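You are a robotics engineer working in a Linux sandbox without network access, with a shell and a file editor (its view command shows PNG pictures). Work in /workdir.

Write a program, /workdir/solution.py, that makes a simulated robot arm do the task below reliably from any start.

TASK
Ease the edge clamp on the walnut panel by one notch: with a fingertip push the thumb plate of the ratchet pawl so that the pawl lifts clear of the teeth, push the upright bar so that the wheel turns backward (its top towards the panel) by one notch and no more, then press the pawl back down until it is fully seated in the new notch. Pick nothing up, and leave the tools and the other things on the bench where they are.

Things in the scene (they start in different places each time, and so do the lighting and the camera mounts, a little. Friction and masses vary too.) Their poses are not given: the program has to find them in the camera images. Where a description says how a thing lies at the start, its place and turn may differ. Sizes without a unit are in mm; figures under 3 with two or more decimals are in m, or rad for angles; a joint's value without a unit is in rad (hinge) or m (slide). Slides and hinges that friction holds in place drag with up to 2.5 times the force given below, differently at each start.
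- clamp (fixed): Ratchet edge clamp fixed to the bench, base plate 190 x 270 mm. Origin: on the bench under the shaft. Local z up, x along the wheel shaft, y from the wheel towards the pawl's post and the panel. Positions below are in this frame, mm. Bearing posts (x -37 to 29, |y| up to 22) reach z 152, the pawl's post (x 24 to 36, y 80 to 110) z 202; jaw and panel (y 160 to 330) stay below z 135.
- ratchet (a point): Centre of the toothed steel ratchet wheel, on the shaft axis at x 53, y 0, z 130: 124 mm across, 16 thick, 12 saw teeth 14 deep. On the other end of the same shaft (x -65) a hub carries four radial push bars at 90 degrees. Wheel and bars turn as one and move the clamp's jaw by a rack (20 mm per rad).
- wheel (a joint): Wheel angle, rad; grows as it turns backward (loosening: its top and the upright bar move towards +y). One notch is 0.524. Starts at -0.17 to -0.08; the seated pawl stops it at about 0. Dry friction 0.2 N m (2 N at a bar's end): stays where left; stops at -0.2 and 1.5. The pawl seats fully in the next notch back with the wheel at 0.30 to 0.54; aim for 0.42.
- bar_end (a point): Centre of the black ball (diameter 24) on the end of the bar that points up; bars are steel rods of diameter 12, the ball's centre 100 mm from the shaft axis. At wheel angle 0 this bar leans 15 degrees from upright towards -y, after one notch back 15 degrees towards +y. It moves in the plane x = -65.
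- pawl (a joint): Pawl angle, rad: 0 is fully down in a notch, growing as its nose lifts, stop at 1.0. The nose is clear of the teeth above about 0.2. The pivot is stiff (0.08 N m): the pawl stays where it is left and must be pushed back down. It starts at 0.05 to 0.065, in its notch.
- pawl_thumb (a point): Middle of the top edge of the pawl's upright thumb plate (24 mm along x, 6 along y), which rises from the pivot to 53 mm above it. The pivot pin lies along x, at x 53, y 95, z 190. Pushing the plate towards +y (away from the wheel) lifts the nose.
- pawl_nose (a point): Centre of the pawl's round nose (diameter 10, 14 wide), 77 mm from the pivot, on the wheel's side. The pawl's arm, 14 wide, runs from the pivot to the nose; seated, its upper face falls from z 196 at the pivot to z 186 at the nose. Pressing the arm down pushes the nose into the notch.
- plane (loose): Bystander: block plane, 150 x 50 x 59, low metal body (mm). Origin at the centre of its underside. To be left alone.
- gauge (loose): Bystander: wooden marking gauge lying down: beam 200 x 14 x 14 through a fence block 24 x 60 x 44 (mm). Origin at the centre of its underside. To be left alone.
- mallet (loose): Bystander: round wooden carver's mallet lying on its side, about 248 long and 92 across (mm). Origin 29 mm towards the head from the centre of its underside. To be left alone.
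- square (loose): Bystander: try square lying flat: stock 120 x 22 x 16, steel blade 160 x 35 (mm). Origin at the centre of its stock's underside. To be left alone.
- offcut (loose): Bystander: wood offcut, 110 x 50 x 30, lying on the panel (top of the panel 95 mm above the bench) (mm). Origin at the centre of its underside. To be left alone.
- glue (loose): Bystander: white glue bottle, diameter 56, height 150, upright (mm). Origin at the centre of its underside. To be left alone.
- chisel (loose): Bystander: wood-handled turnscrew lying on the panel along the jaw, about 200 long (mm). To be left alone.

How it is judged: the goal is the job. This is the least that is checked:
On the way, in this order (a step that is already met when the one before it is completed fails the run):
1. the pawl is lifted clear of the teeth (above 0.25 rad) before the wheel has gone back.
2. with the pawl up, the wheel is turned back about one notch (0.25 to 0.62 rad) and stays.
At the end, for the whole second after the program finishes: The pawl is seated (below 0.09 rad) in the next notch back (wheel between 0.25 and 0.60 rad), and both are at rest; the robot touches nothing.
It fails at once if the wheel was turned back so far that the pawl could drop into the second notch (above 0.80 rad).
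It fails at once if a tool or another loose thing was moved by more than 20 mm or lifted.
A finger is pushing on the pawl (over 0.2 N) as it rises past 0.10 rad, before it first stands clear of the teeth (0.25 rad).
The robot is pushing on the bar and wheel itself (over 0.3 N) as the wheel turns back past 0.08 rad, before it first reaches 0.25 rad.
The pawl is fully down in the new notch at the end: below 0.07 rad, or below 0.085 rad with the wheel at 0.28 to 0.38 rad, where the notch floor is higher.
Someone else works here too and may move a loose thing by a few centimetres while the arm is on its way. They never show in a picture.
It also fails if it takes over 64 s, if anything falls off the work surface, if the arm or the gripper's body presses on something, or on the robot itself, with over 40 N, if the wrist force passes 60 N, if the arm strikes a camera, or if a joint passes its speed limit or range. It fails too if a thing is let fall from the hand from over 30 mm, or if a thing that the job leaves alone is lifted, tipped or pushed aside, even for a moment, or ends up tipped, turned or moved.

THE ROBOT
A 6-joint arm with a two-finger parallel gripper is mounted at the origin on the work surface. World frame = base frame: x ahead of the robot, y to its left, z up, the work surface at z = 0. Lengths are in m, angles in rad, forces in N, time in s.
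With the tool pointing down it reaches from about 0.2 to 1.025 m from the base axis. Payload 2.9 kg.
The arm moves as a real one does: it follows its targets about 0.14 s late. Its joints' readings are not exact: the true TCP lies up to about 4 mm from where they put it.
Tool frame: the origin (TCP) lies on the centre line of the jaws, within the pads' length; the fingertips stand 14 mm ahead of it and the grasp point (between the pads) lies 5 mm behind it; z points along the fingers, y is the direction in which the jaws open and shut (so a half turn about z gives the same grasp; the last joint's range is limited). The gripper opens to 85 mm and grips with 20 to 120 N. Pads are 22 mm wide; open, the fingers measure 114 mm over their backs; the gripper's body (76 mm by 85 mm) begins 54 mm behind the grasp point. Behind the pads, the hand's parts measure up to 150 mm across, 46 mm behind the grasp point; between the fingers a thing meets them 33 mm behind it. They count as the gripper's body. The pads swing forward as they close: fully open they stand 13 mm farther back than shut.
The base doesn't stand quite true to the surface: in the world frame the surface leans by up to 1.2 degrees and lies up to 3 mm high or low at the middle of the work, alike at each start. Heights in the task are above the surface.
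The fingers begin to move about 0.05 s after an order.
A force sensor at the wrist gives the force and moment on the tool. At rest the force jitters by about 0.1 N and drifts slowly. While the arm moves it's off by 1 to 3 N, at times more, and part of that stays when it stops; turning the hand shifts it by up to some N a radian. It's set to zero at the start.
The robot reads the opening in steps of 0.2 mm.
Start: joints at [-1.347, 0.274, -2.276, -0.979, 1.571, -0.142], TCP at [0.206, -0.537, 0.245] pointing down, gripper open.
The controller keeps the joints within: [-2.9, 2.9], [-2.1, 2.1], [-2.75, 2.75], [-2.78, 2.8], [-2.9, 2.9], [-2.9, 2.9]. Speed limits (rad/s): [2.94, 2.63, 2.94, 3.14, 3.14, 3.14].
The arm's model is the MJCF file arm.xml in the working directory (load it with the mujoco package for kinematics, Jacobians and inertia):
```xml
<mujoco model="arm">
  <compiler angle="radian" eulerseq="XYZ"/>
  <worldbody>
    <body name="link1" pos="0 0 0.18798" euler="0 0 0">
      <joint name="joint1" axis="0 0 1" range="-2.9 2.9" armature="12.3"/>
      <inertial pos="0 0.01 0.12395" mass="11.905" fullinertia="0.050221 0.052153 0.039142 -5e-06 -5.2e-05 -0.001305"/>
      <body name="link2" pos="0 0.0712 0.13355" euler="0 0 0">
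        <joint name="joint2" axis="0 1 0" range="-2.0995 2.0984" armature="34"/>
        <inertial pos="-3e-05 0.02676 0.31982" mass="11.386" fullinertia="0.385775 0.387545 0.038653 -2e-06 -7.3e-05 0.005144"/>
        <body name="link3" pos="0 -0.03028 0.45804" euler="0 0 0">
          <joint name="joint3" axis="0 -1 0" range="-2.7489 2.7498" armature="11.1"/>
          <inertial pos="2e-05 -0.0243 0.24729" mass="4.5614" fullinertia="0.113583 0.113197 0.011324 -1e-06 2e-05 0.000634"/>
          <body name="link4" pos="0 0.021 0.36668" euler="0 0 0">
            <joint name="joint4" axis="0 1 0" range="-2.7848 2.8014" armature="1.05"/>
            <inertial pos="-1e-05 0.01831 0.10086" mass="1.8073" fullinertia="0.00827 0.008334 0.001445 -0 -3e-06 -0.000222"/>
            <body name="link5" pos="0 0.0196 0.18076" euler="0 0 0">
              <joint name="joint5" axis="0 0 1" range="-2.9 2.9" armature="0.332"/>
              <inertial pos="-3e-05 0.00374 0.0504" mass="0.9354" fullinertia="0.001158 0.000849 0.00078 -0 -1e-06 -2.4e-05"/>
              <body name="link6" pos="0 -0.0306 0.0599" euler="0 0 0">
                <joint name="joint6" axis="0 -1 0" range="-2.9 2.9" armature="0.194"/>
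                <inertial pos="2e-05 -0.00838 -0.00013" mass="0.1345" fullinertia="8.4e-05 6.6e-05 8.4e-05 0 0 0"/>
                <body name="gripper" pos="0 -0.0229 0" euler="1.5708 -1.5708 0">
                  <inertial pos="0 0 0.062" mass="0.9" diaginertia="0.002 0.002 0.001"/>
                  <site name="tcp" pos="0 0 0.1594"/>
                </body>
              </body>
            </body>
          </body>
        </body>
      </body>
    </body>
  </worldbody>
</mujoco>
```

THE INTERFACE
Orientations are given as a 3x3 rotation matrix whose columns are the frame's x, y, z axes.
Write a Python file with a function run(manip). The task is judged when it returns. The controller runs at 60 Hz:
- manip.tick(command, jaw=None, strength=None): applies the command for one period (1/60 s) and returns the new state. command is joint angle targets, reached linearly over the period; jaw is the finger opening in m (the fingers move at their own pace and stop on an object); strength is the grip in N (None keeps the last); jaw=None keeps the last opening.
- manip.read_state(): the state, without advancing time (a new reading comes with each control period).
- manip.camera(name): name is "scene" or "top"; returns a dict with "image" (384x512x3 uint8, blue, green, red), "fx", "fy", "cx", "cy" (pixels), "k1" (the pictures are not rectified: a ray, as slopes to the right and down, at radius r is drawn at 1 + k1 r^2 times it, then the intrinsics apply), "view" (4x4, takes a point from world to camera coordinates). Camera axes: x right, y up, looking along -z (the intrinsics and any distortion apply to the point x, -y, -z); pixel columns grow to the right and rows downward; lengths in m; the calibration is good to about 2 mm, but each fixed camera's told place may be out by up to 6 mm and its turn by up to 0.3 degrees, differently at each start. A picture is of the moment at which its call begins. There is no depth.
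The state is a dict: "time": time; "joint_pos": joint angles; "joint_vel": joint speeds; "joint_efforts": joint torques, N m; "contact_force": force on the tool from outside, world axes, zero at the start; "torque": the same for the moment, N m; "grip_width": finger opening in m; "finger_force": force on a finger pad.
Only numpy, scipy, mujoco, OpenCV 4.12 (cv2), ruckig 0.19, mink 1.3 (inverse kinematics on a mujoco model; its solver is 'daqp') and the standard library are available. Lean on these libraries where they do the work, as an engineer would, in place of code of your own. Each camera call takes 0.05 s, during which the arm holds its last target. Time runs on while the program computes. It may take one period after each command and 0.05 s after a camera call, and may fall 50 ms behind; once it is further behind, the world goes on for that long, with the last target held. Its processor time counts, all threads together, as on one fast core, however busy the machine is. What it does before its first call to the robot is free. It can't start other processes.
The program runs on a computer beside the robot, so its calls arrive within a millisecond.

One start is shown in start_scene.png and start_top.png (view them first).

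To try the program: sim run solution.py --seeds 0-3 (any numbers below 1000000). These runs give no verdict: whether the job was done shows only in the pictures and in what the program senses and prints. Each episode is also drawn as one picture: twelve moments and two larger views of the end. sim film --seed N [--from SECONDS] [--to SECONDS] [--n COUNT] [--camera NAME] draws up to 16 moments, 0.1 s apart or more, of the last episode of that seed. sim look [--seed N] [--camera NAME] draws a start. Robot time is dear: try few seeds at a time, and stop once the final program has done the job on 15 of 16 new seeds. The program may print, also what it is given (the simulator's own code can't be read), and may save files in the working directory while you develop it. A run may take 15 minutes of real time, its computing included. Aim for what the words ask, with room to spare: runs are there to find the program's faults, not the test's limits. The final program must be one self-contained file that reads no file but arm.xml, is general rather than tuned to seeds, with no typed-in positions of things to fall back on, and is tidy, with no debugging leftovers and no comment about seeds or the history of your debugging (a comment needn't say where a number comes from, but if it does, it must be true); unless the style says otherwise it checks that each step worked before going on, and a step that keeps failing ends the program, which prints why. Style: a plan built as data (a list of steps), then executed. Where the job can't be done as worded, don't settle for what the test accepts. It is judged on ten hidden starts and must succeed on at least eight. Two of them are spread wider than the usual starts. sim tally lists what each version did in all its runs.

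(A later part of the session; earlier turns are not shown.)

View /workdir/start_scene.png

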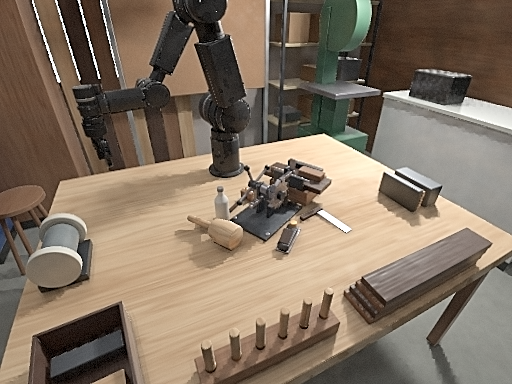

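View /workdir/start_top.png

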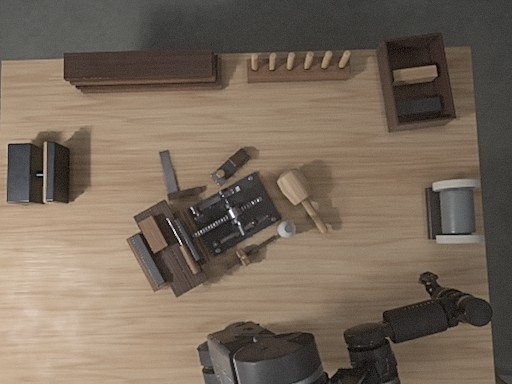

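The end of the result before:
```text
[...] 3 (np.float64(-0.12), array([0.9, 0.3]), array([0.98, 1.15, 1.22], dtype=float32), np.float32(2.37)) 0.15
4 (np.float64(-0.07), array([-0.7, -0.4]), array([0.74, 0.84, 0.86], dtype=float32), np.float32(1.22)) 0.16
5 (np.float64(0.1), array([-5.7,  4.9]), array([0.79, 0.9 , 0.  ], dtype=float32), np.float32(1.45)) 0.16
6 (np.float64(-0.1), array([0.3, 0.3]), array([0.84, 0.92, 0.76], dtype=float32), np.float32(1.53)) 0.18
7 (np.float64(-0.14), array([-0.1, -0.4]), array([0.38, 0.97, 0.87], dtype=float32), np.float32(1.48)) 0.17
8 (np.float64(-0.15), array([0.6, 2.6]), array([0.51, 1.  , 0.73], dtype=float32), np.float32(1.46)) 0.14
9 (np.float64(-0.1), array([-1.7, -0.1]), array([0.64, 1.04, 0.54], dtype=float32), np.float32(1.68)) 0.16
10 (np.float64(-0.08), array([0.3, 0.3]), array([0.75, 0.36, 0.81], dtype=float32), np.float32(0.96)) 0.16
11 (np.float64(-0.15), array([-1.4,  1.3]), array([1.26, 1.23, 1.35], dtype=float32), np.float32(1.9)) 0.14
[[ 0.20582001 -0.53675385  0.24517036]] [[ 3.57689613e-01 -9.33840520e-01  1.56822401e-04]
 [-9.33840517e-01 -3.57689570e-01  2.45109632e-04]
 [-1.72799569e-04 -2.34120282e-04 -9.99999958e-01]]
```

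```bash
cd /workdir; cat > solution.py <<'E'
"""Ease a ratchet edge clamp by one notch with the shut fingertips.

The top camera gives the clamp's pose to about a centimetre; touching three faces of the
pawl's post takes out the rest. The job itself is the list PLAN at the end of the file.
Lengths are in m and angles in rad; points are in the clamp's frame unless said otherwise.
"""
from dataclasses import dataclass
from typing import Callable, Optional

import cv2
import mink
import mujoco
import numpy as np
import ruckig
from scipy.optimize import least_squares
from scipy.spatial.transform import Rotation

DT = 1 / 60
X, Y, Z = np.eye(3)

# The clamp.
PLATE_HALF = (0.095, 0.135)
PLATE_TOP = 0.010
POST_SIDE, POST_FRONT, POST_MIDDLE, POST_TOP = 0.024, 0.080, 0.095, 0.202
PIVOT = np.array([0.053, 0.095, 0.190])
THUMB_HALF_THICKNESS = 0.003
HUB = np.array([-0.065, 0.0, 0.130])
BAR_LENGTH, BALL_RADIUS, BAR_LEAN = 0.100, 0.012, np.radians(15)
CLEAR_HEIGHT = 0.275

# The shut fingertips: a block this far ahead of the TCP, with these half sizes.
TIP_AHEAD, TIP_HALF_X, TIP_HALF_Y = 0.014, 0.011, 0.008

PAWL_UP, WHEEL_GOAL = 0.50, 0.42


class StepFailed(Exception):
    pass


def turn(axis, angle):
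    return Rotation.from_rotvec(angle * axis).as_matrix()


@dataclass
class Frame:
    origin: np.ndarray
    yaw: float

    @property
    def axes(self):
        return turn(Z, self.yaw)

    def to_world(self, points):
        return np.asarray(points) @ self.axes.T + self.origin

    def from_world(self, points):
        return (np.asarray(points) - self.origin) @ self.axes


# ---------------------------------------------------------------- vision

def photograph(manip, name, count=3):
    shots = [manip.camera(name) for _ in range(count)]
    return {**shots[0], "image": np.mean([s["image"] for s in shots], axis=0).astype(np.float32)}


def sample(camera, points):
    """The picture's colours at a 2-D array of world points."""
    view = np.asarray(camera["view"])
    seen = points @ view[:3, :3].T + view[:3, 3]
    right, down = -seen[..., 0] / seen[..., 2], seen[..., 1] / seen[..., 2]
    stretch = 1 + camera["k1"] * (right ** 2 + down ** 2)
    u = (camera["fx"] * right * stretch + camera["cx"]).astype(np.float32)
    v = (camera["fy"] * down * stretch + camera["cy"]).astype(np.float32)
    return cv2.remap(camera["image"], u, v, cv2.INTER_CUBIC, borderMode=cv2.BORDER_REPLICATE)


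def search_plate(camera, cell=0.005):
    x, y = np.meshgrid(np.arange(0.15, 1.05, cell), np.arange(-0.6, 0.6, cell), indexing="ij")
    plan_view = sample(camera, np.dstack([x, y, np.full_like(x, PLATE_TOP)]))
    blue, _, red = cv2.split(cv2.GaussianBlur(plan_view, (0, 0), 0.8))
    warmth = (red - blue) / (red + blue + 10)
    steel = np.clip(1.5 - 2 * warmth / np.median(warmth), 0, 1).astype(np.float32)
    grid = np.dstack(np.meshgrid(*[np.arange(-40, 41) * cell] * 2, indexing="ij"))
    best_score, best = -np.inf, None
    for yaw in np.radians(np.arange(-90, 90, 3)):
        outside = (np.abs(grid @ turn(Z, yaw)[:2, :2]) - PLATE_HALF).max(axis=-1)
        plate, rim = outside < 0, (outside > 0) & (outside < 0.025)
        score = cv2.filter2D(steel, -1, (plate / plate.sum() - rim / rim.sum()).astype(np.float32))
        peak = np.unravel_index(score.argmax(), score.shape)
        if score[peak] > best_score:
            best_score, best = score[peak], Frame(np.array([x[peak], y[peak], 0.0]), yaw)
    return best, best_score


def fit_plate_edges(camera, frame):
    across = np.arange(-0.012, 0.0121, 0.0005)
    for _ in range(3):
        rows, offsets = [], []
        for normal, half, reach in ((X, *PLATE_HALF), (-X, *PLATE_HALF), (-Y, *PLATE_HALF[::-1])):
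            along = np.arange(0.01 - reach, reach - 0.009, 0.005)
            points = (along[:, None, None] * np.cross(Z, normal)
                      + (half + across)[None, :, None] * normal + PLATE_TOP * Z)
            red = sample(camera, frame.to_world(points))[..., 2]
            slope = np.gradient(cv2.GaussianBlur(np.log(red.clip(0) + 15), (0, 0), sigmaX=2, sigmaY=0.5), axis=1)
            rows += [[normal[0], normal[1], -s, 1.0] for s in along]
            offsets += list(across[slope.argmax(axis=1)])
        rows, offsets = np.array(rows), np.array(offsets)
        fit = least_squares(lambda p: rows @ p - offsets, np.zeros(4), loss="cauchy", f_scale=0.001)
        frame = Frame(frame.to_world([fit.x[0], fit.x[1], 0.0]), frame.yaw + fit.x[2])
    return frame, np.mean(np.abs(fit.fun) < 0.002)


# ---------------------------------------------------------------- the arm

def profile(start, goal, speed, acceleration):
    """Jerk-limited positions from start to goal, one for each control period."""
    n = len(start)
    request, trajectory = ruckig.InputParameter(n), ruckig.Trajectory(n)
    request.current_position, request.target_position = list(start), list(goal)
    request.max_velocity, request.max_acceleration = [speed] * n, [acceleration] * n
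    request.max_jerk = [8 * acceleration] * n
    request.synchronization = ruckig.Synchronization.Phase
    ruckig.Ruckig(n).calculate(request, trajectory)
    times = np.append(np.arange(DT, trajectory.duration, DT), trajectory.duration)
    return [np.array(trajectory.at_time(t)[0]) for t in times]


class Robot:
    def __init__(self, manip):
        self.model = mujoco.MjModel.from_xml_path("arm.xml")
        self.solver, self.sensed = mink.Configuration(self.model), mink.Configuration(self.model)
        self.task = mink.FrameTask("tcp", "site", position_cost=1.0, orientation_cost=0.5)
        self.manip = manip
        self.state = manip.read_state()
        self.command = np.array(self.state["joint_pos"])
        self.clamp = None
        self.grip_axes = np.diag([1.0, -1.0, -1.0])
        self.target, self.lean = None, np.eye(3)

    def tick(self, command):
        self.command = command
        self.state = self.manip.tick(command, jaw=0.0, strength=60)

    def hold(self, seconds):
        forces = []
        for _ in range(round(seconds / DT)):
            self.tick(self.command)
            forces.append(self.state["contact_force"])
        return np.mean(forces[-6:], axis=0) @ self.clamp.axes

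    def force(self):
        return np.asarray(self.state["contact_force"]) @ self.clamp.axes

    def tool_pose(self):
        self.sensed.update(np.asarray(self.state["joint_pos"]))
        pose = self.sensed.get_transform_frame_to_world("tcp", "site").as_matrix()
        return pose[:3, 3] + TIP_AHEAD * pose[:3, 2], pose[:3, :3]

    def tip(self):
        return self.clamp.from_world(self.tool_pose()[0])

    def joints_for(self, tip, lean):
        axes = self.clamp.axes @ lean @ self.grip_axes
        tcp = self.clamp.to_world(tip) - TIP_AHEAD * axes[:, 2]
        self.task.set_target(mink.SE3.from_rotation_and_translation(mink.SO3.from_matrix(axes), tcp))
        self.solver.update(self.command)
        for _ in range(200):
            if np.linalg.norm(self.task.compute_error(self.solver)) < 1e-5:
                return self.solver.q.copy()
            step = mink.solve_ik(self.solver, [self.task], 1.0, "daqp", damping=1e-6)
            self.solver.integrate_inplace(step, min(1.0, 0.2 / np.abs(step).max()))
        raise StepFailed("the arm cannot reach the clamp")

    def swing(self, tip, lean):
        for command in profile(self.command, self.joints_for(tip, lean), 1.0, 2.0):
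            self.tick(command)
        self.target, self.lean = np.array(tip), lean

    def line(self, goal, speed, stop=lambda: False):
        start, goal = self.target, np.array(goal)
        length = max(np.linalg.norm(goal - start), 1e-6)
        for (s,) in profile([0.0], [length], speed, 0.4):
            self.target = start + (goal - start) * s / length
            self.tick(self.joints_for(self.target, self.lean))
            if stop():
                return True
        return False
E
cat > exp.py <<'E'
import pickle,sys,time
exec(open('solution.py').read())
class Log:
    def __init__(s,m): s.m=m;s.rows=[];s.tag='';s.r=None
    def __getattr__(s,n): return getattr(s.m,n)
    def tick(s,*a,**k):
        st=s.m.tick(*a,**k); s.rows.append((s.tag,st,np.array(a[0]),s.r.clamp.origin.copy(),s.r.clamp.yaw)); return st
def run(manip):
    L=Log(manip); r=Robot(L); L.r=r
    cam=photograph(L,'top'); f,sc=search_plate(cam); r.clamp,inl=fit_plate_edges(cam,f); print(r.clamp,sc,inl)
    pics=[]
    def snap(): pics.append((L.tag,photograph(L,'scene',1),photograph(L,'top',1)))
    try:
        r.target=r.tip(); r.swing(r.target+.1*Z,np.eye(3)) if 0 else None
        lean=turn(Y,-np.radians(12))
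        L.tag='swing'; r.swing(r.target+.09*Z,turn(Z,-1.2-r.clamp.yaw)); r.swing([-.01,.095,.31],lean)
        L.tag='down'; r.line([-.012,.095,.186],.1)
        def feel(d,dist,corner,face):
            f0=r.hold(.5)
            hit=r.line(r.target+d*dist,.010,lambda:-(r.force()-f0)@d>5)
            e=(r.tip()+lean@corner)@d-face*d.sum()
            print(L.tag,hit,'err',round(e*1e3*d.sum(),2))
            r.hold(.4); snap()
            r.line(r.target-d*.006,.03)
            r.clamp.origin=r.clamp.to_world(e*d); r.target=r.target-e*d
        L.tag='fx'; feel(X,.045,X*TIP_HALF_X,POST_SIDE)
        L.tag='mv'; r.line([.005,.095,.218],.08); r.line([.021,.095,.218],.08)
        L.tag='fz'; feel(-Z,.03,X*.003,POST_TOP)
        L.tag='mv'; r.line([.021,.052,.21],.08); r.line([.021,.052,.192],.08)
        L.tag='fy'; feel(Y,.04,Y*TIP_HALF_Y,POST_FRONT)
        L.tag='mv'; r.line([.021,.06,.25],.08); r.swing([.053,.07,.26],np.eye(3)); r.line([.053,.075,.232],.08); r.hold(.5)
        L.tag='thumb'; r.line([.053,.105,.229],.012); r.hold(.5); snap(); r.line([.053,.095,.229],.012); r.hold(.5)
        L.tag='mv'; r.line([.053,.09,.275],.08); r.line([-.065,-.072,.275],.15); r.line([-.065,-.072,.215],.08); r.hold(.5)
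        L.tag='bar'; r.line([-.065,-.035,.221],.015);r.line([-.065,.0157-.02,.222],.015); r.hold(.5); snap(); r.line([-.065,-.015,.222],.015); r.hold(.5)
        L.tag='mv'; r.line([-.065,-.02,.275],.08); lean=turn(X,np.radians(15)); r.swing([.053,.041,.275],lean); r.line([.053,.041,.235],.08); snap()
        L.tag='press'; f0=r.hold(.5); print(r.line([.053,.041,.18],.012,lambda:(r.force()-f0)[2]>9), r.tip()-lean@Y*.008); r.hold(.5); snap()
        L.tag='mv'; r.line([.053,.041,.32],.08); r.hold(.3); snap()
    finally:
        pickle.dump((L.rows,pics),open('data/log_%d.pkl'%round(cam['view'][0][3]*1e5),'wb'))
E
sim run exp.py --seeds 0; ls data pics
```

```text
seed 0: ran (48.18 s, 0.2 s of it while the program computed)
  peaks (forces smoothed over 0.04 s; joint_speed as a share of its limit): {'wrist_N': 38.07, 'joint_speed': 0.34}
  printed:
    Frame(origin=array([ 0.55250168, -0.14068346,  0.        ]), yaw=np.float64(-0.07904863892459427)) 0.8711024 0.6496350364963503
    fx True err -4.73
    fz True err -0.64
    fy True err -4.66
    True [0.05305918 0.03322168 0.18994882]
seed 0 drawn, picture: /workdir/pics/film_13_0.png
1 run
data:
log_-5715.pkl
s0.pkl
s1.pkl
s10.pkl
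s11.pkl
s2.pkl
s3.pkl
s4.pkl
s5.pkl
s6.pkl
s7.pkl
s8.pkl
s9.pkl

pics:
film_13_0.png
```

```bash
cd /workdir; cat > pl.py <<'E'
import pickle,sys,numpy as np,cv2,mujoco
m=mujoco.MjModel.from_xml_path('arm.xml');d=mujoco.MjData(m)
def fk(q):
    d.qpos[:]=q;mujoco.mj_kinematics(m,d);return d.site_xpos[0]+.014*d.site_xmat[0].reshape(3,3)[:,2]
def get(fn):
    rows,pics=pickle.load(open(fn,'rb'));o=[]
    for tag,st,q,org,yaw in rows:
        c,s=np.cos(yaw),np.sin(yaw);A=np.array([[c,-s,0],[s,c,0],[0,0,1]])
        o.append(np.r_[st['time'],(fk(st['joint_pos'])-org)@A*1e3,(fk(q)-org)@A*1e3,st['contact_force']@A,st['torque']@A,st['grip_width']*1e3,st['finger_force']])
    return np.array([r[0] for r in rows]),np.array(o),pics
def plot(fn,out,lim=12):
    tags,o,pics=get(fn);T=o[:,0];Wd=1900
    im=np.full((900,Wd,3),255,np.uint8);x=(T/T[-1]*(Wd-1))
    for v in range(-lim,lim+1,2):
        y=int(300-v*290/lim);cv2.line(im,(0,y),(Wd,y),(220,)*3);cv2.putText(im,str(v),(0,y),0,.4,(0,0,0))
    for v in range(-4,5):cv2.line(im,(0,750-v*30),(Wd,750-v*30),(220,)*3)
    for k,c in enumerate([(0,0,255),(0,160,0),(255,0,0)]):
        cv2.polylines(im,[np.c_[x,300-o[:,7+k].clip(-lim,lim)*290/lim].astype(np.int32)],False,c)
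        cv2.polylines(im,[np.c_[x,750-(o[:,1+k]-o[:,4+k]).clip(-4.5,4.5)*30].astype(np.int32)],False,c)
    for i in range(1,len(T)):
        if tags[i]!=tags[i-1]: cv2.line(im,(int(x[i]),0),(int(x[i]),900),(150,)*3);cv2.putText(im,f'{tags[i][:12]} {T[i]:.0f}',(int(x[i]),12+12*(i%3)),0,.45,(0,0,0))
    cv2.imwrite(out,im)
if __name__=='__main__': plot(sys.argv[1],'a.png')
E
python pl.py data/log_-5715.pkl; python -c "
from pl import *
t,o,p=get('data/log_-5715.pkl')
T=[cv2.resize(s['image'][110:250,190:350].astype(np.uint8),None,fx=3,fy=3,interpolation=cv2.INTER_CUBIC) for _,s,_ in p]
cv2.imwrite('b.png',np.vstack([np.hstack(T[:4]),np.hstack(T[4:8])]))"
```

View /workdir/a.png

View /workdir/b.png

View /workdir/pics/film_13_0.png

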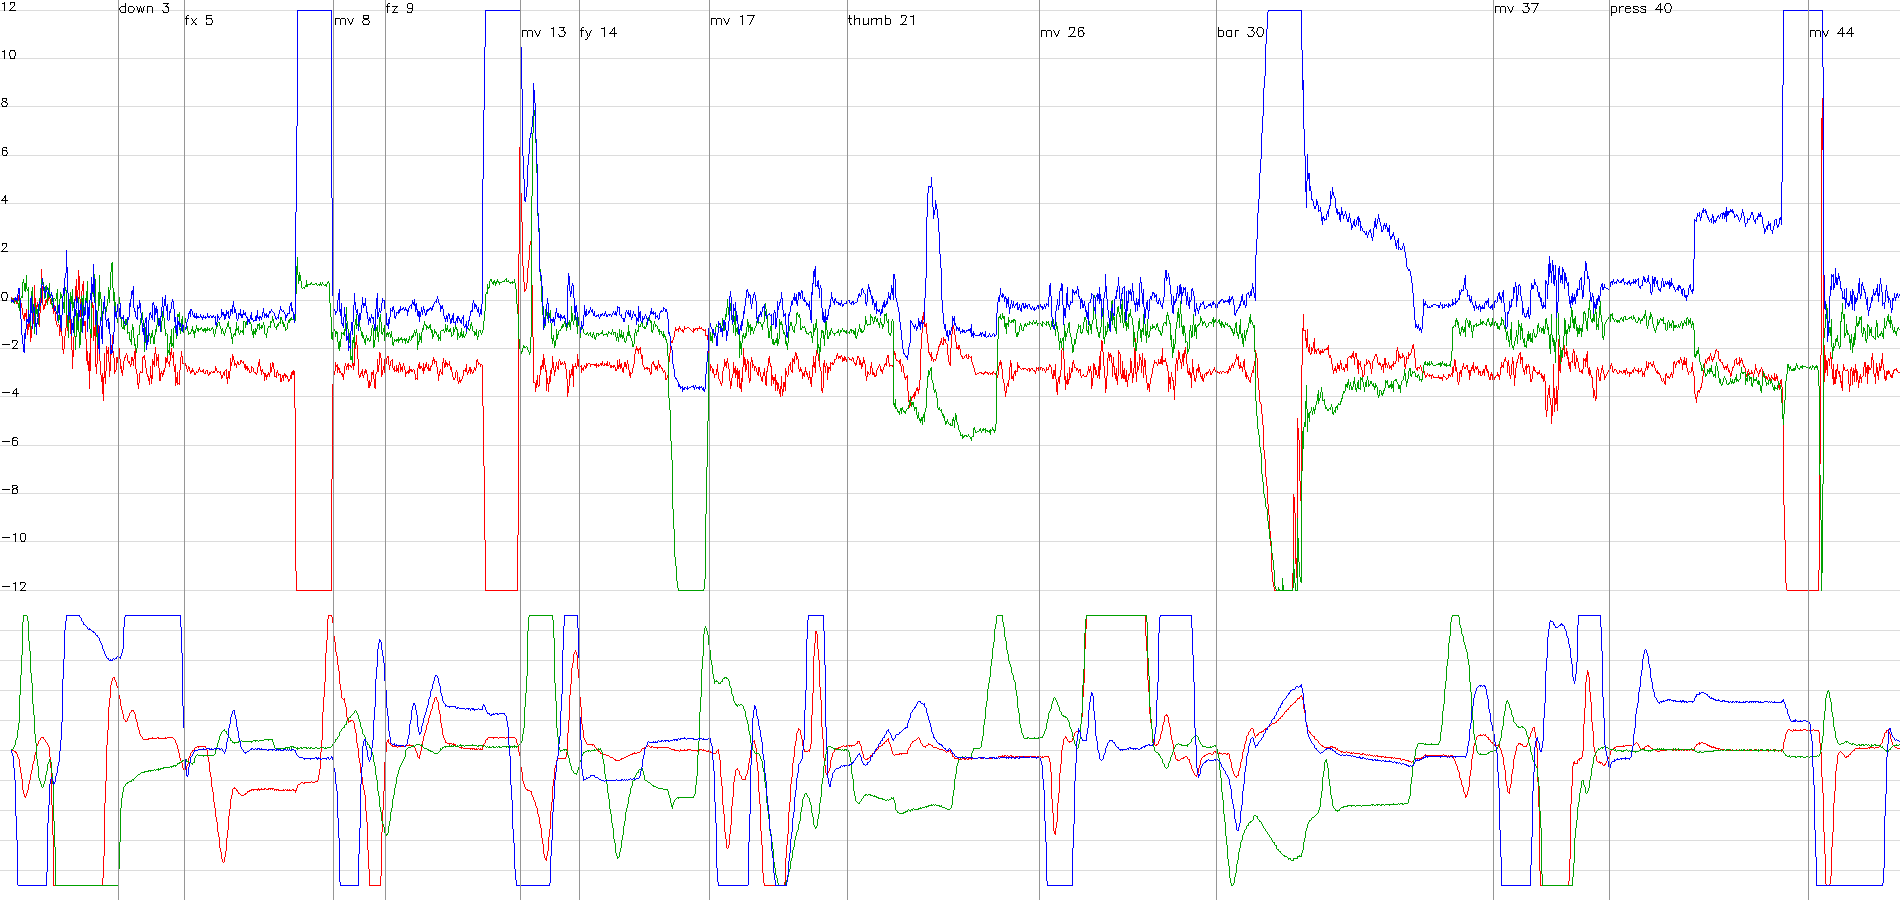

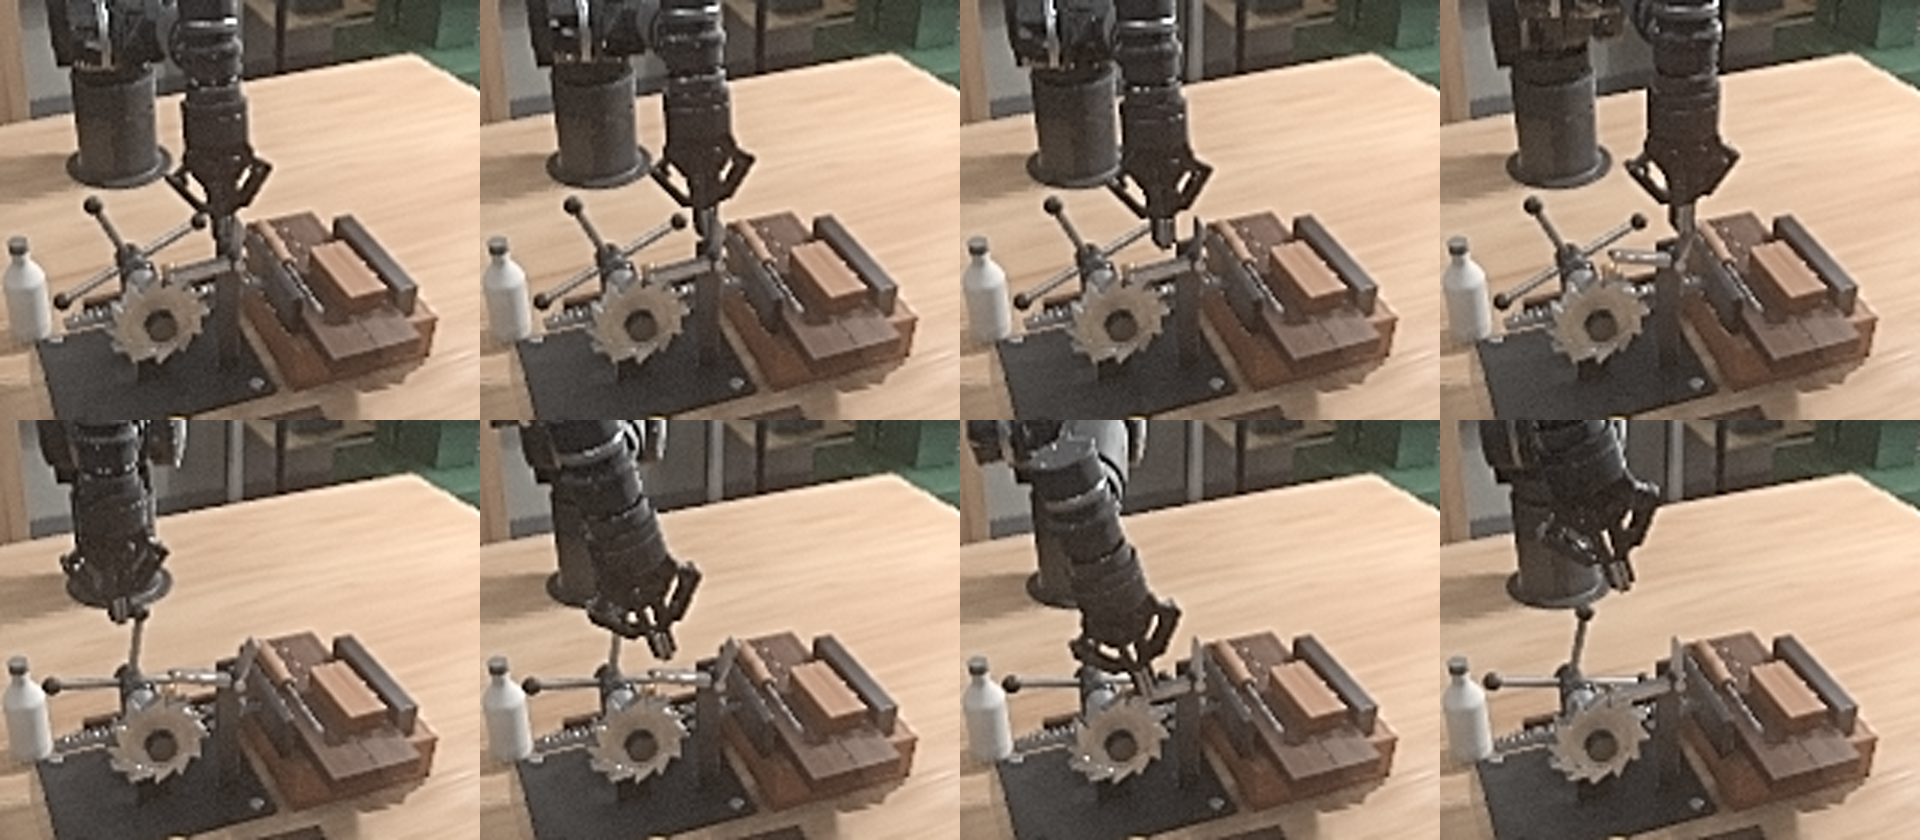

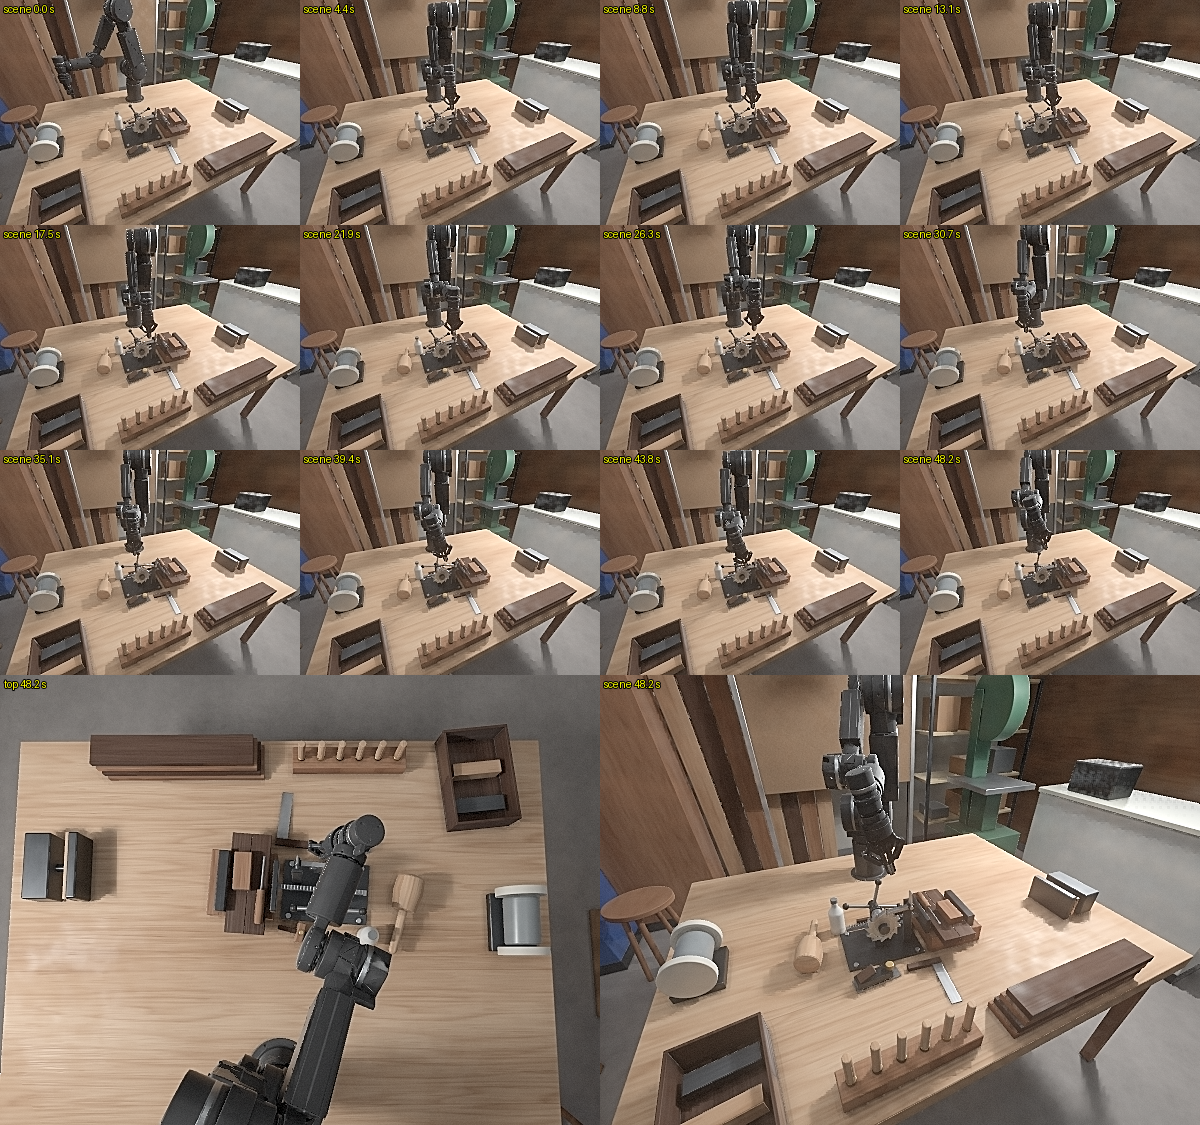

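```bash
cd /workdir; python -c "
from pl import *
np.set_printoptions(precision=1,suppress=True,linewidth=200)
t,o,p=get('data/log_-5715.pkl')
for a,b,s in((7.3,7.9,2),(12,13.8,3),(16.7,17.4,3),(22.4,24.2,6),(31.4,33.4,6),(42.6,42.9,4),(44.9,45.6,2)):
  for i in np.where((o[:,0]>a)&(o[:,0]<b))[0][::s]: print(t[i],round(o[i,0],2),o[i,1:4],o[i,4:7],o[i,7:10],(o[i,10:13]*1e3).round(),o[i,13:])
  print()
"
```

```text
fx 7.31 [  8.7  95.  185.8] [  9.9  95.  186. ] [-19.1   1.8   9. ] [ 493. 2828.  155.] [-0.   8.3]
fx 7.34 [  8.8  95.1 185.8] [  9.9  95.  186. ] [-26.4   0.7  14.2] [ 327. 3912.   90.] [-0. 12.]
fx 7.38 [  8.8  95.1 185.7] [  9.9  95.  186. ] [-29.8   1.1  17. ] [ 372. 4408.  119.] [-0.  13.7]
fx 7.41 [  8.8  95.1 185.8] [  9.9  95.  186. ] [-31.1   0.6  18.6] [ 290. 4512.   94.] [-0.  14.2]
fx 7.44 [  8.9  95.1 185.8] [  9.9  95.  186. ] [-31.6   0.5  19.2] [ 247. 4585.   73.] [-0.  14.5]
fx 7.48 [  8.9  95.1 185.7] [  9.9  95.  186. ] [-32.1   0.5  19.8] [ 264. 4665.   76.] [-0.  14.8]
fx 7.51 [  8.8  95.1 185.7] [  9.9  95.  186. ] [-32.8   0.6  20.3] [ 244. 4751.   66.] [-0.  15.1]
fx 7.54 [  8.9  95.1 185.7] [  9.9  95.  186. ] [-33.2   0.8  20.8] [ 271. 4823.   83.] [-0.  15.3]
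fx 7.58 [  8.9  95.1 185.7] [  9.9  95.  186. ] [-33.4   0.7  21. ] [ 279. 4844.   90.] [-0.  15.4]
fx 7.61 [  8.9  95.1 185.7] [  9.9  95.  186. ] [-33.4   0.6  21.1] [ 272. 4853.   81.] [-0.  15.5]
fx 7.64 [  8.9  95.1 185.7] [  9.9  95.  186. ] [-33.4   0.7  21.2] [ 272. 4866.   79.] [-0.  15.5]
fx 7.68 [  8.9  95.1 185.7] [  9.9  95.  186. ] [-33.5   0.6  21.2] [ 281. 4851.   87.] [-0.  15.5]
fx 7.81 [  8.9  95.1 185.7] [  9.9  95.  186. ] [-33.6   0.6  21.2] [ 284. 4879.   93.] [-0.  15.5]
fx 7.84 [  8.9  95.  185.7] [  9.8  95.  186. ] [-33.5   0.6  21.3] [ 280. 4871.   81.] [-0.  15.5]
fx 7.88 [  8.9  95.1 185.7] [  9.4  95.  186. ] [-33.6   0.7  21.2] [ 282. 4875.   90.] [-0.  15.5]

fz 12.01 [ 21.4  95.1 200.4] [ 21.   95.  199.2] [-21.8   0.5  24.3] [ 277. 2820.   69.] [-0.  14.4]
fz 12.06 [ 21.4  95.1 200.4] [ 21.   95.  199.2] [-23.1   0.8  26.5] [ 284. 2976.   69.] [-0.  15.6]
fz 12.11 [ 21.4  95.1 200.4] [ 21.   95.  199.2] [-22.8   0.7  25.8] [ 280. 2931.   75.] [-0.  15.2]
fz 12.16 [ 21.4  95.1 200.4] [ 21.   95.  199.2] [-22.6   0.8  25.2] [ 269. 2916.   67.] [-0.  14.9]
fz 12.21 [ 21.4  95.1 200.4] [ 21.   95.  199.2] [-22.8   0.7  25. ] [ 281. 2940.   58.] [-0.  14.7]
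fz 12.26 [ 21.4  95.1 200.4] [ 21.   95.  199.2] [-22.6   0.8  24.8] [ 282. 2950.   72.] [-0.  14.7]
fz 12.41 [ 21.4  95.1 200.4] [ 21.   95.  199.2] [-22.8   0.8  24.7] [ 285. 2963.   64.] [-0.  14.6]
fz 12.46 [ 21.4  95.1 200.4] [ 21.   95.  199.4] [-22.8   0.8  24.6] [ 282. 2953.   78.] [-0.  14.6]
fz 12.51 [ 21.4  95.1 200.4] [ 21.   95.  200.1] [-22.7   0.8  24.7] [ 287. 2956.   67.] [-0.  14.6]
fz 12.56 [ 21.4  95.1 200.4] [ 21.   95.  201.3] [-22.7   0.7  24.7] [ 280. 2964.   69.] [-0.  14.6]
fz 12.61 [ 21.4  95.1 200.4] [ 21.   95.  202.8] [-22.7   0.7  24.7] [ 286. 2958.   66.] [-0.  14.6]
fz 12.66 [ 21.4  95.1 200.4] [ 21.   95.  204.2] [-22.6   0.8  25.1] [ 281. 2957.   65.] [-0.  14.6]
fz 12.71 [ 21.3  95.1 200.2] [ 21.  95. 205.] [-17.3  -0.   37.1] [ 140. 1360.   55.] [-0.  20.1]
fz 12.76 [ 21.   95.1 200.4] [ 21.   95.  205.2] [-1.2 -1.4 25.3] [ -140. -1179.    -2.] [-0.  12.4]
mv 12.81 [ 20.5  95.2 201.2] [ 21.   95.  205.9] [ 5.  -2.  11.6] [ -321. -1784.   -36.] [-0.   5.3]
mv 12.86 [ 20.   95.3 201.2] [ 21.   94.8 205.9] [ 1.8 -2.1  6.5] [-232. -921.  -24.] [-0.  3.]
mv 12.91 [ 19.8  95.4 201.2] [ 21.   94.2 205.9] [ 0.3 -1.9  4.1] [-163. -522.   -9.] [-0.  2.]
mv 12.96 [ 19.7  95.4 201.2] [ 21.   92.6 206.1] [ 0.9 -2.   4.9] [-181. -632.  -23.] [-0.   2.2]
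mv 13.01 [ 19.7  95.4 201.2] [ 21.   90.  206.3] [ 1.9 -2.2  6.2] [-192. -851.   -8.] [-0.   2.8]
mv 13.06 [ 19.6  95.4 201.1] [ 21.   86.6 206.7] [ 2.3 -0.9  6.9] [ -20. -985.   27.] [-0.   3.1]
mv 13.11 [ 19.4  94.7 201. ] [ 21.   82.7 207. ] [-2.4  7.8  7.9] [1557. -169.  381.] [-0.   4.2]
mv 13.16 [ 19.3  93.  201.1] [ 21.   78.7 207.4] [-3.5  7.8  7.9] [1572.   79.  387.] [-0.   4.2]
mv 13.21 [ 19.   90.1 201.1] [ 21.   74.8 207.8] [-3.1  4.5  5.1] [1047.  129.  275.] [-0.   2.8]
mv 13.26 [ 18.7  86.3 201.2] [ 21.   70.8 208.2] [-3.5  2.7  2.6] [627. 178. 164.] [-0.   1.8]
mv 13.31 [ 18.3  82.2 201.2] [ 21.   66.8 208.6] [-2.9  0.7  1. ] [321. 185.  97.] [-0.  1.]
mv 13.36 [ 17.8  77.8 201.2] [ 21.   62.8 209. ] [-2.2 -1.1 -0.8] [-20. 234.  13.] [0. 0.]
mv 13.41 [ 17.4  73.1 201.8] [ 21.   59.1 209.3] [-2.9 -0.5 -1. ] [-25. 287.  15.] [0. 0.]
mv 13.46 [ 17.5  68.4 203.1] [ 21.   55.9 209.6] [-3.3 -0.7  0.1] [-39. 261.  18.] [0. 0.]
mv 13.51 [ 18.2  63.8 204.9] [ 21.   53.7 209.8] [-3.2 -0.6 -0.7] [-44. 248.  16.] [0. 0.]
mv 13.56 [ 19.1  59.6 206.7] [ 21.   52.5 210. ] [-3.  -1.4 -0.8] [-71. 231.   7.] [0. 0.]
mv 13.61 [ 19.9  56.2 208.2] [ 21.   52.1 210. ] [-2.8 -1.5 -0.7] [-67. 230.  13.] [0. 0.]
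mv 13.66 [ 20.5  53.9 209.2] [ 21.  52. 210.] [-2.9 -1.9 -0.6] [-74. 245.  -2.] [0. 0.]
mv 13.71 [ 20.7  52.6 209.6] [ 21.   52.  209.9] [-2.8 -1.6 -0.6] [-72. 243.   6.] [0. 0.]
mv 13.76 [ 20.7  52.1 209.8] [ 21.   52.  209.5] [-2.5 -1.3 -0.7] [-52. 234.   0.] [0. 0.]

fy 16.71 [ 21.   67.7 192.3] [ 21.   69.3 192. ] [ -1.1 -12.1  -3.5] [-2096.    84.  -514.] [-0.   4.5]
fy 16.76 [ 21.   67.7 192.4] [ 21.   69.3 192. ] [ -1.3 -12.1  -3.6] [-2097.    80.  -514.] [-0.   4.5]
fy 16.81 [ 21.   67.7 192.4] [ 21.   69.3 192. ] [ -1.4 -12.1  -3.7] [-2090.    90.  -509.] [-0.   4.5]
fy 16.86 [ 21.   67.7 192.4] [ 21.   69.3 192. ] [ -1.2 -12.2  -3.6] [-2095.    89.  -508.] [-0.   4.5]
fy 16.91 [ 21.   67.7 192.4] [ 21.   69.3 192. ] [ -1.1 -12.2  -3.6] [-2092.    88.  -510.] [-0.   4.5]
fy 17.06 [ 21.   67.7 192.4] [ 21.   69.3 192. ] [ -1.2 -12.1  -3.6] [-2085.    86.  -503.] [-0.   4.5]
fy 17.11 [ 21.   67.7 192.4] [ 21.  69. 192.] [ -1.2 -12.2  -3.6] [-2097.    89.  -505.] [-0.   4.5]
fy 17.16 [ 21.   67.7 192.4] [ 21.   68.1 192. ] [ -1.3 -12.2  -3.6] [-2102.    93.  -513.] [-0.   4.5]
fy 17.21 [ 21.   67.7 192.4] [ 21.   66.7 192. ] [ -1.1 -12.2  -3.7] [-2100.    95.  -513.] [-0.   4.5]
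fy 17.26 [ 21.   67.7 192.4] [ 21.   65.2 192. ] [ -1.2 -12.1  -3.6] [-2082.    97.  -506.] [-0.   4.5]
fy 17.31 [ 21.   67.7 192.4] [ 21.  64. 192.] [ -1.3 -12.2  -3.7] [-2092.    92.  -501.] [-0.   4.5]
fy 17.36 [ 21.   67.5 192.4] [ 21.   63.4 192. ] [-1.5 -9.8 -3.2] [-1631.   105.  -398.] [-0.   3.5]

thumb 22.41 [ 53.2  91.2 231.4] [ 53.   93.2 230.2] [-4.  -4.4 -0.9] [-686.  337.   51.] [-0.   1.4]
thumb 22.51 [ 53.3  92.4 231.5] [ 53.   94.4 230.1] [-3.9 -4.4 -1. ] [-699.  281.   50.] [-0.   1.4]
thumb 22.61 [ 53.4  93.6 231.6] [ 53.   95.6 229.9] [-3.7 -5.  -1. ] [-709.  173.   33.] [-0.   1.4]
thumb 22.71 [ 53.1  94.8 231.3] [ 53.   96.8 229.8] [-0.5 -4.8 -1. ] [-699. -262.   -1.] [-0.   1.5]
thumb 22.81 [ 53.2  96.1 230.9] [ 53.   98.  229.7] [-1.7 -3.4  4.2] [-435. -107.   11.] [-0.  2.]
thumb 22.91 [ 53.1  97.3 230.3] [ 53.   99.1 229.6] [-2.5 -3.2  5.1] [-412.   19.   29.] [-0.  2.]
thumb 23.01 [ 53.1  98.5 229.8] [ 53.  100.3 229.5] [-2.5 -3.7  4.1] [-449.  -17.   31.] [-0.   1.7]
thumb 23.11 [ 53.   99.7 229.5] [ 53.  101.5 229.3] [-1.9 -4.5  2. ] [-578.  -96.   15.] [-0.   1.7]
thumb 23.21 [ 53.  100.8 229.3] [ 53.  102.7 229.2] [-1.6 -4.8 -0.8] [-749. -209.   12.] [-0.   1.6]
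thumb 23.31 [ 52.9 101.9 229.1] [ 53.  103.9 229.1] [-2.1 -5.  -1.4] [-802.  -94.   20.] [-0.   1.6]
thumb 23.41 [ 52.8 103.1 228.9] [ 53.  104.9 229. ] [-1.1 -5.2 -1. ] [-808. -240.   17.] [-0.   1.7]
thumb 23.51 [ 52.7 104.2 228.8] [ 53. 105. 229.] [-1.9 -4.8 -1.1] [-817. -103.   22.] [-0.   1.7]
thumb 23.61 [ 52.7 104.7 228.7] [ 53. 105. 229.] [-2.2 -5.5 -1.4] [-854.  -16.   34.] [-0.   1.6]
thumb 23.71 [ 52.7 104.7 228.7] [ 53. 105. 229.] [-2.4 -5.6 -1.4] [-853.   -1.   40.] [-0.   1.6]
thumb 23.81 [ 52.7 104.8 228.7] [ 53. 105. 229.] [-2.4 -5.6 -1.3] [-848.   15.   24.] [-0.   1.6]
thumb 23.91 [ 52.7 104.9 228.8] [ 53. 105. 229.] [-2.6 -5.7 -1.4] [-859.   91.   29.] [-0.   1.6]
thumb 24.11 [ 52.7 105.  228.7] [ 53. 105. 229.] [-3.  -5.3 -1.3] [-851.  129.   42.] [-0.   1.6]

bar 31.41 [-64.  -53.9 219.8] [-65.  -50.6 218.5] [-16.2 -13.1  21.9] [-2018.  2600.   166.] [-0.   9.8]
bar 31.51 [-63.9 -52.5 220.3] [-65.  -49.1 218.7] [-16.4 -13.1  23.1] [-2039.  2550.   162.] [-0.  10.1]
bar 31.61 [-63.7 -51.1 220.7] [-65.  -47.6 219. ] [-16.4 -13.7  24.8] [-2094.  2588.   166.] [-0.  10.6]
bar 31.71 [-63.6 -49.7 221.1] [-65.  -46.1 219.2] [-12.3 -12.8  22.9] [-1939.  1786.   106.] [-0.   9.8]
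bar 31.81 [-63.5 -48.2 221.4] [-65.  -44.6 219.4] [ -8.  -10.8  19.9] [-1656.  1041.    78.] [-0.   8.5]
bar 31.91 [-63.3 -46.7 221.8] [-65.  -43.2 219.7] [-4.9 -9.1 17.6] [-1298.   564.    46.] [-0.  7.]
bar 32.01 [-63.2 -45.2 222.1] [-65.  -41.7 219.9] [-3.7 -8.8 15.1] [-1303.   250.    33.] [-0.  6.]
bar 32.11 [-64.  -42.9 221.2] [-65.  -40.2 220.2] [-1.4 -4.9  5.1] [-687. -159.    5.] [-0.   2.4]
bar 32.21 [-64.4 -41.1 220.8] [-65.  -38.7 220.4] [-2.1 -4.7  4.5] [-620.  -35.   19.] [-0.  2.]
bar 32.31 [-64.6 -39.5 220.8] [-65.  -37.2 220.6] [-1.6 -4.6  3.8] [-581.  -45.   22.] [-0.   1.9]
bar 32.41 [-64.7 -37.8 220.8] [-65.  -35.8 220.9] [-2.  -3.7  3.8] [-545.  -53.   12.] [-0.   1.7]
bar 32.51 [-64.9 -36.3 220.9] [-65. -35. 221.] [-2.1 -3.9  3.1] [-534.  -41.    5.] [-0.   1.6]
bar 32.61 [-64.9 -35.2 221. ] [-65.  -34.8 221. ] [-2.  -4.5  3.3] [-527.  -53.   12.] [-0.   1.5]
bar 32.71 [-64.9 -34.8 221.1] [-65.  -33.5 221. ] [-2.3 -4.5  3.9] [-550.    5.    4.] [-0.   1.6]
bar 32.81 [-64.9 -34.  221.1] [-65.  -32.  221.1] [-2.9 -4.6  4.3] [-538.   76.   33.] [-0.   1.6]
bar 32.91 [-65.  -32.5 221. ] [-65.  -30.5 221.1] [-2.7 -4.3  3.6] [-527.   41.   20.] [-0.   1.5]
bar 33.01 [-65. -31. 221.] [-65.  -29.  221.2] [-2.9 -4.   3.7] [-485.   43.   14.] [-0.   1.4]
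bar 33.11 [-65.1 -29.4 221.1] [-65.  -27.5 221.2] [-2.7 -3.6  3.5] [-491.   93.   24.] [-0.   1.4]
bar 33.21 [-65.1 -27.9 221.1] [-65.  -26.  221.3] [-2.4 -3.4  3.3] [-465.  102.   23.] [-0.   1.3]
bar 33.31 [-65.1 -26.4 221.1] [-65.  -24.5 221.3] [-2.5 -3.3  3.1] [-453.   98.   26.] [-0.   1.3]

press 42.61 [ 53.   41.  206.8] [ 53.   41.  205.1] [-2.9 -3.3  3.8] [-479.   96.   59.] [0.  1.3]
press 42.68 [ 53.   41.  205.9] [ 53.   41.  204.3] [-2.5 -3.3  3.5] [-487.  102.   47.] [0.  1.3]
press 42.74 [ 53.   41.  205.1] [ 53.   41.  203.5] [-2.6 -3.4  3.4] [-490.   91.   58.] [0.  1.3]
press 42.81 [ 53.   41.  204.3] [ 53.   41.  202.7] [-2.5 -2.8  3.4] [-484.  102.   54.] [0.  1.3]
press 42.88 [ 53.   41.  203.5] [ 53.   41.  201.9] [-2.7 -3.   3.6] [-495.  109.   47.] [0.  1.3]

mv 44.91 [ 48.1  42.8 193.1] [ 53.   41.  214.7] [-2.6 -0.2 -0.7] [-209.   98.   49.] [0. 0.]
mv 44.94 [ 47.7  43.  195.4] [ 53.   41.  217.3] [-2.6 -1.  -1.7] [-237.  105.   50.] [0. 0.]
mv 44.98 [ 47.9  42.9 198.6] [ 53.  41. 220.] [-2.6 -1.3 -0.7] [-233.  110.   55.] [0. 0.]
mv 45.01 [ 48.5  42.7 202.6] [ 53.   41.  222.7] [-2.2 -1.5  0.6] [-211.   93.   59.] [0. 0.]
mv 45.04 [ 49.5  42.3 207. ] [ 53.   41.  225.3] [-2.4 -1.5  1. ] [-225.   93.   44.] [0. 0.]
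mv 45.08 [ 50.5  42.  211.4] [ 53.  41. 228.] [-2.7 -1.8  1. ] [-226.   88.   43.] [0. 0.]
mv 45.11 [ 51.4  41.7 215.8] [ 53.   41.  230.7] [-3.4 -2.   0.6] [-222.   89.   55.] [0. 0.]
mv 45.14 [ 52.2  41.4 219.9] [ 53.   41.  233.3] [-3.5 -1.6  1.3] [-202.   79.   62.] [0. 0.]
mv 45.18 [ 52.6  41.3 223.7] [ 53.  41. 236.] [-2.7 -1.5  0.9] [-202.   71.   43.] [0. 0.]
mv 45.21 [ 52.9  41.2 227. ] [ 53.   41.  238.7] [-3.  -1.8  1.1] [-196.   90.   51.] [0. 0.]
mv 45.24 [ 53.   41.2 230.1] [ 53.   41.  241.3] [-3.4 -1.9  0.7] [-212.   90.   54.] [0. 0.]
mv 45.28 [ 52.9  41.2 232.9] [ 53.  41. 244.] [-3.5 -0.9  0.5] [-198.  105.   54.] [0. 0.]
mv 45.31 [ 52.9  41.2 235.6] [ 53.   41.  246.7] [-3.2 -0.4  0.1] [-170.  104.   51.] [0. 0.]
mv 45.34 [ 52.8  41.2 238.2] [ 53.   41.  249.3] [-2.9 -0.6  0. ] [-215.  102.   46.] [0. 0.]
mv 45.38 [ 52.7  41.3 240.8] [ 53.  41. 252.] [-2.9 -1.5 -0.3] [-204.   94.   59.] [0. 0.]
mv 45.41 [ 52.8  41.2 243.5] [ 53.   41.  254.7] [-2.9 -1.  -0.1] [-204.   94.   51.] [0. 0.]
mv 45.44 [ 52.8  41.2 246.1] [ 53.   41.  257.3] [-3.  -1.4 -0.3] [-211.   98.   50.] [0. 0.]
mv 45.48 [ 52.8  41.2 248.8] [ 53.  41. 260.] [-3.8 -1.5 -0.2] [-224.  103.   53.] [0. 0.]
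mv 45.51 [ 52.9  41.2 251.5] [ 53.   41.  262.7] [-2.9 -1.8  0.3] [-202.   95.   57.] [0. 0.]
mv 45.54 [ 52.9  41.2 254.2] [ 53.   41.  265.3] [-3.  -2.1 -0.4] [-216.   94.   47.] [0. 0.]
mv 45.58 [ 53.   41.2 257. ] [ 53.  41. 268.] [-2.8 -1.7  0.3] [-202.   90.   50.] [0. 0.]
```

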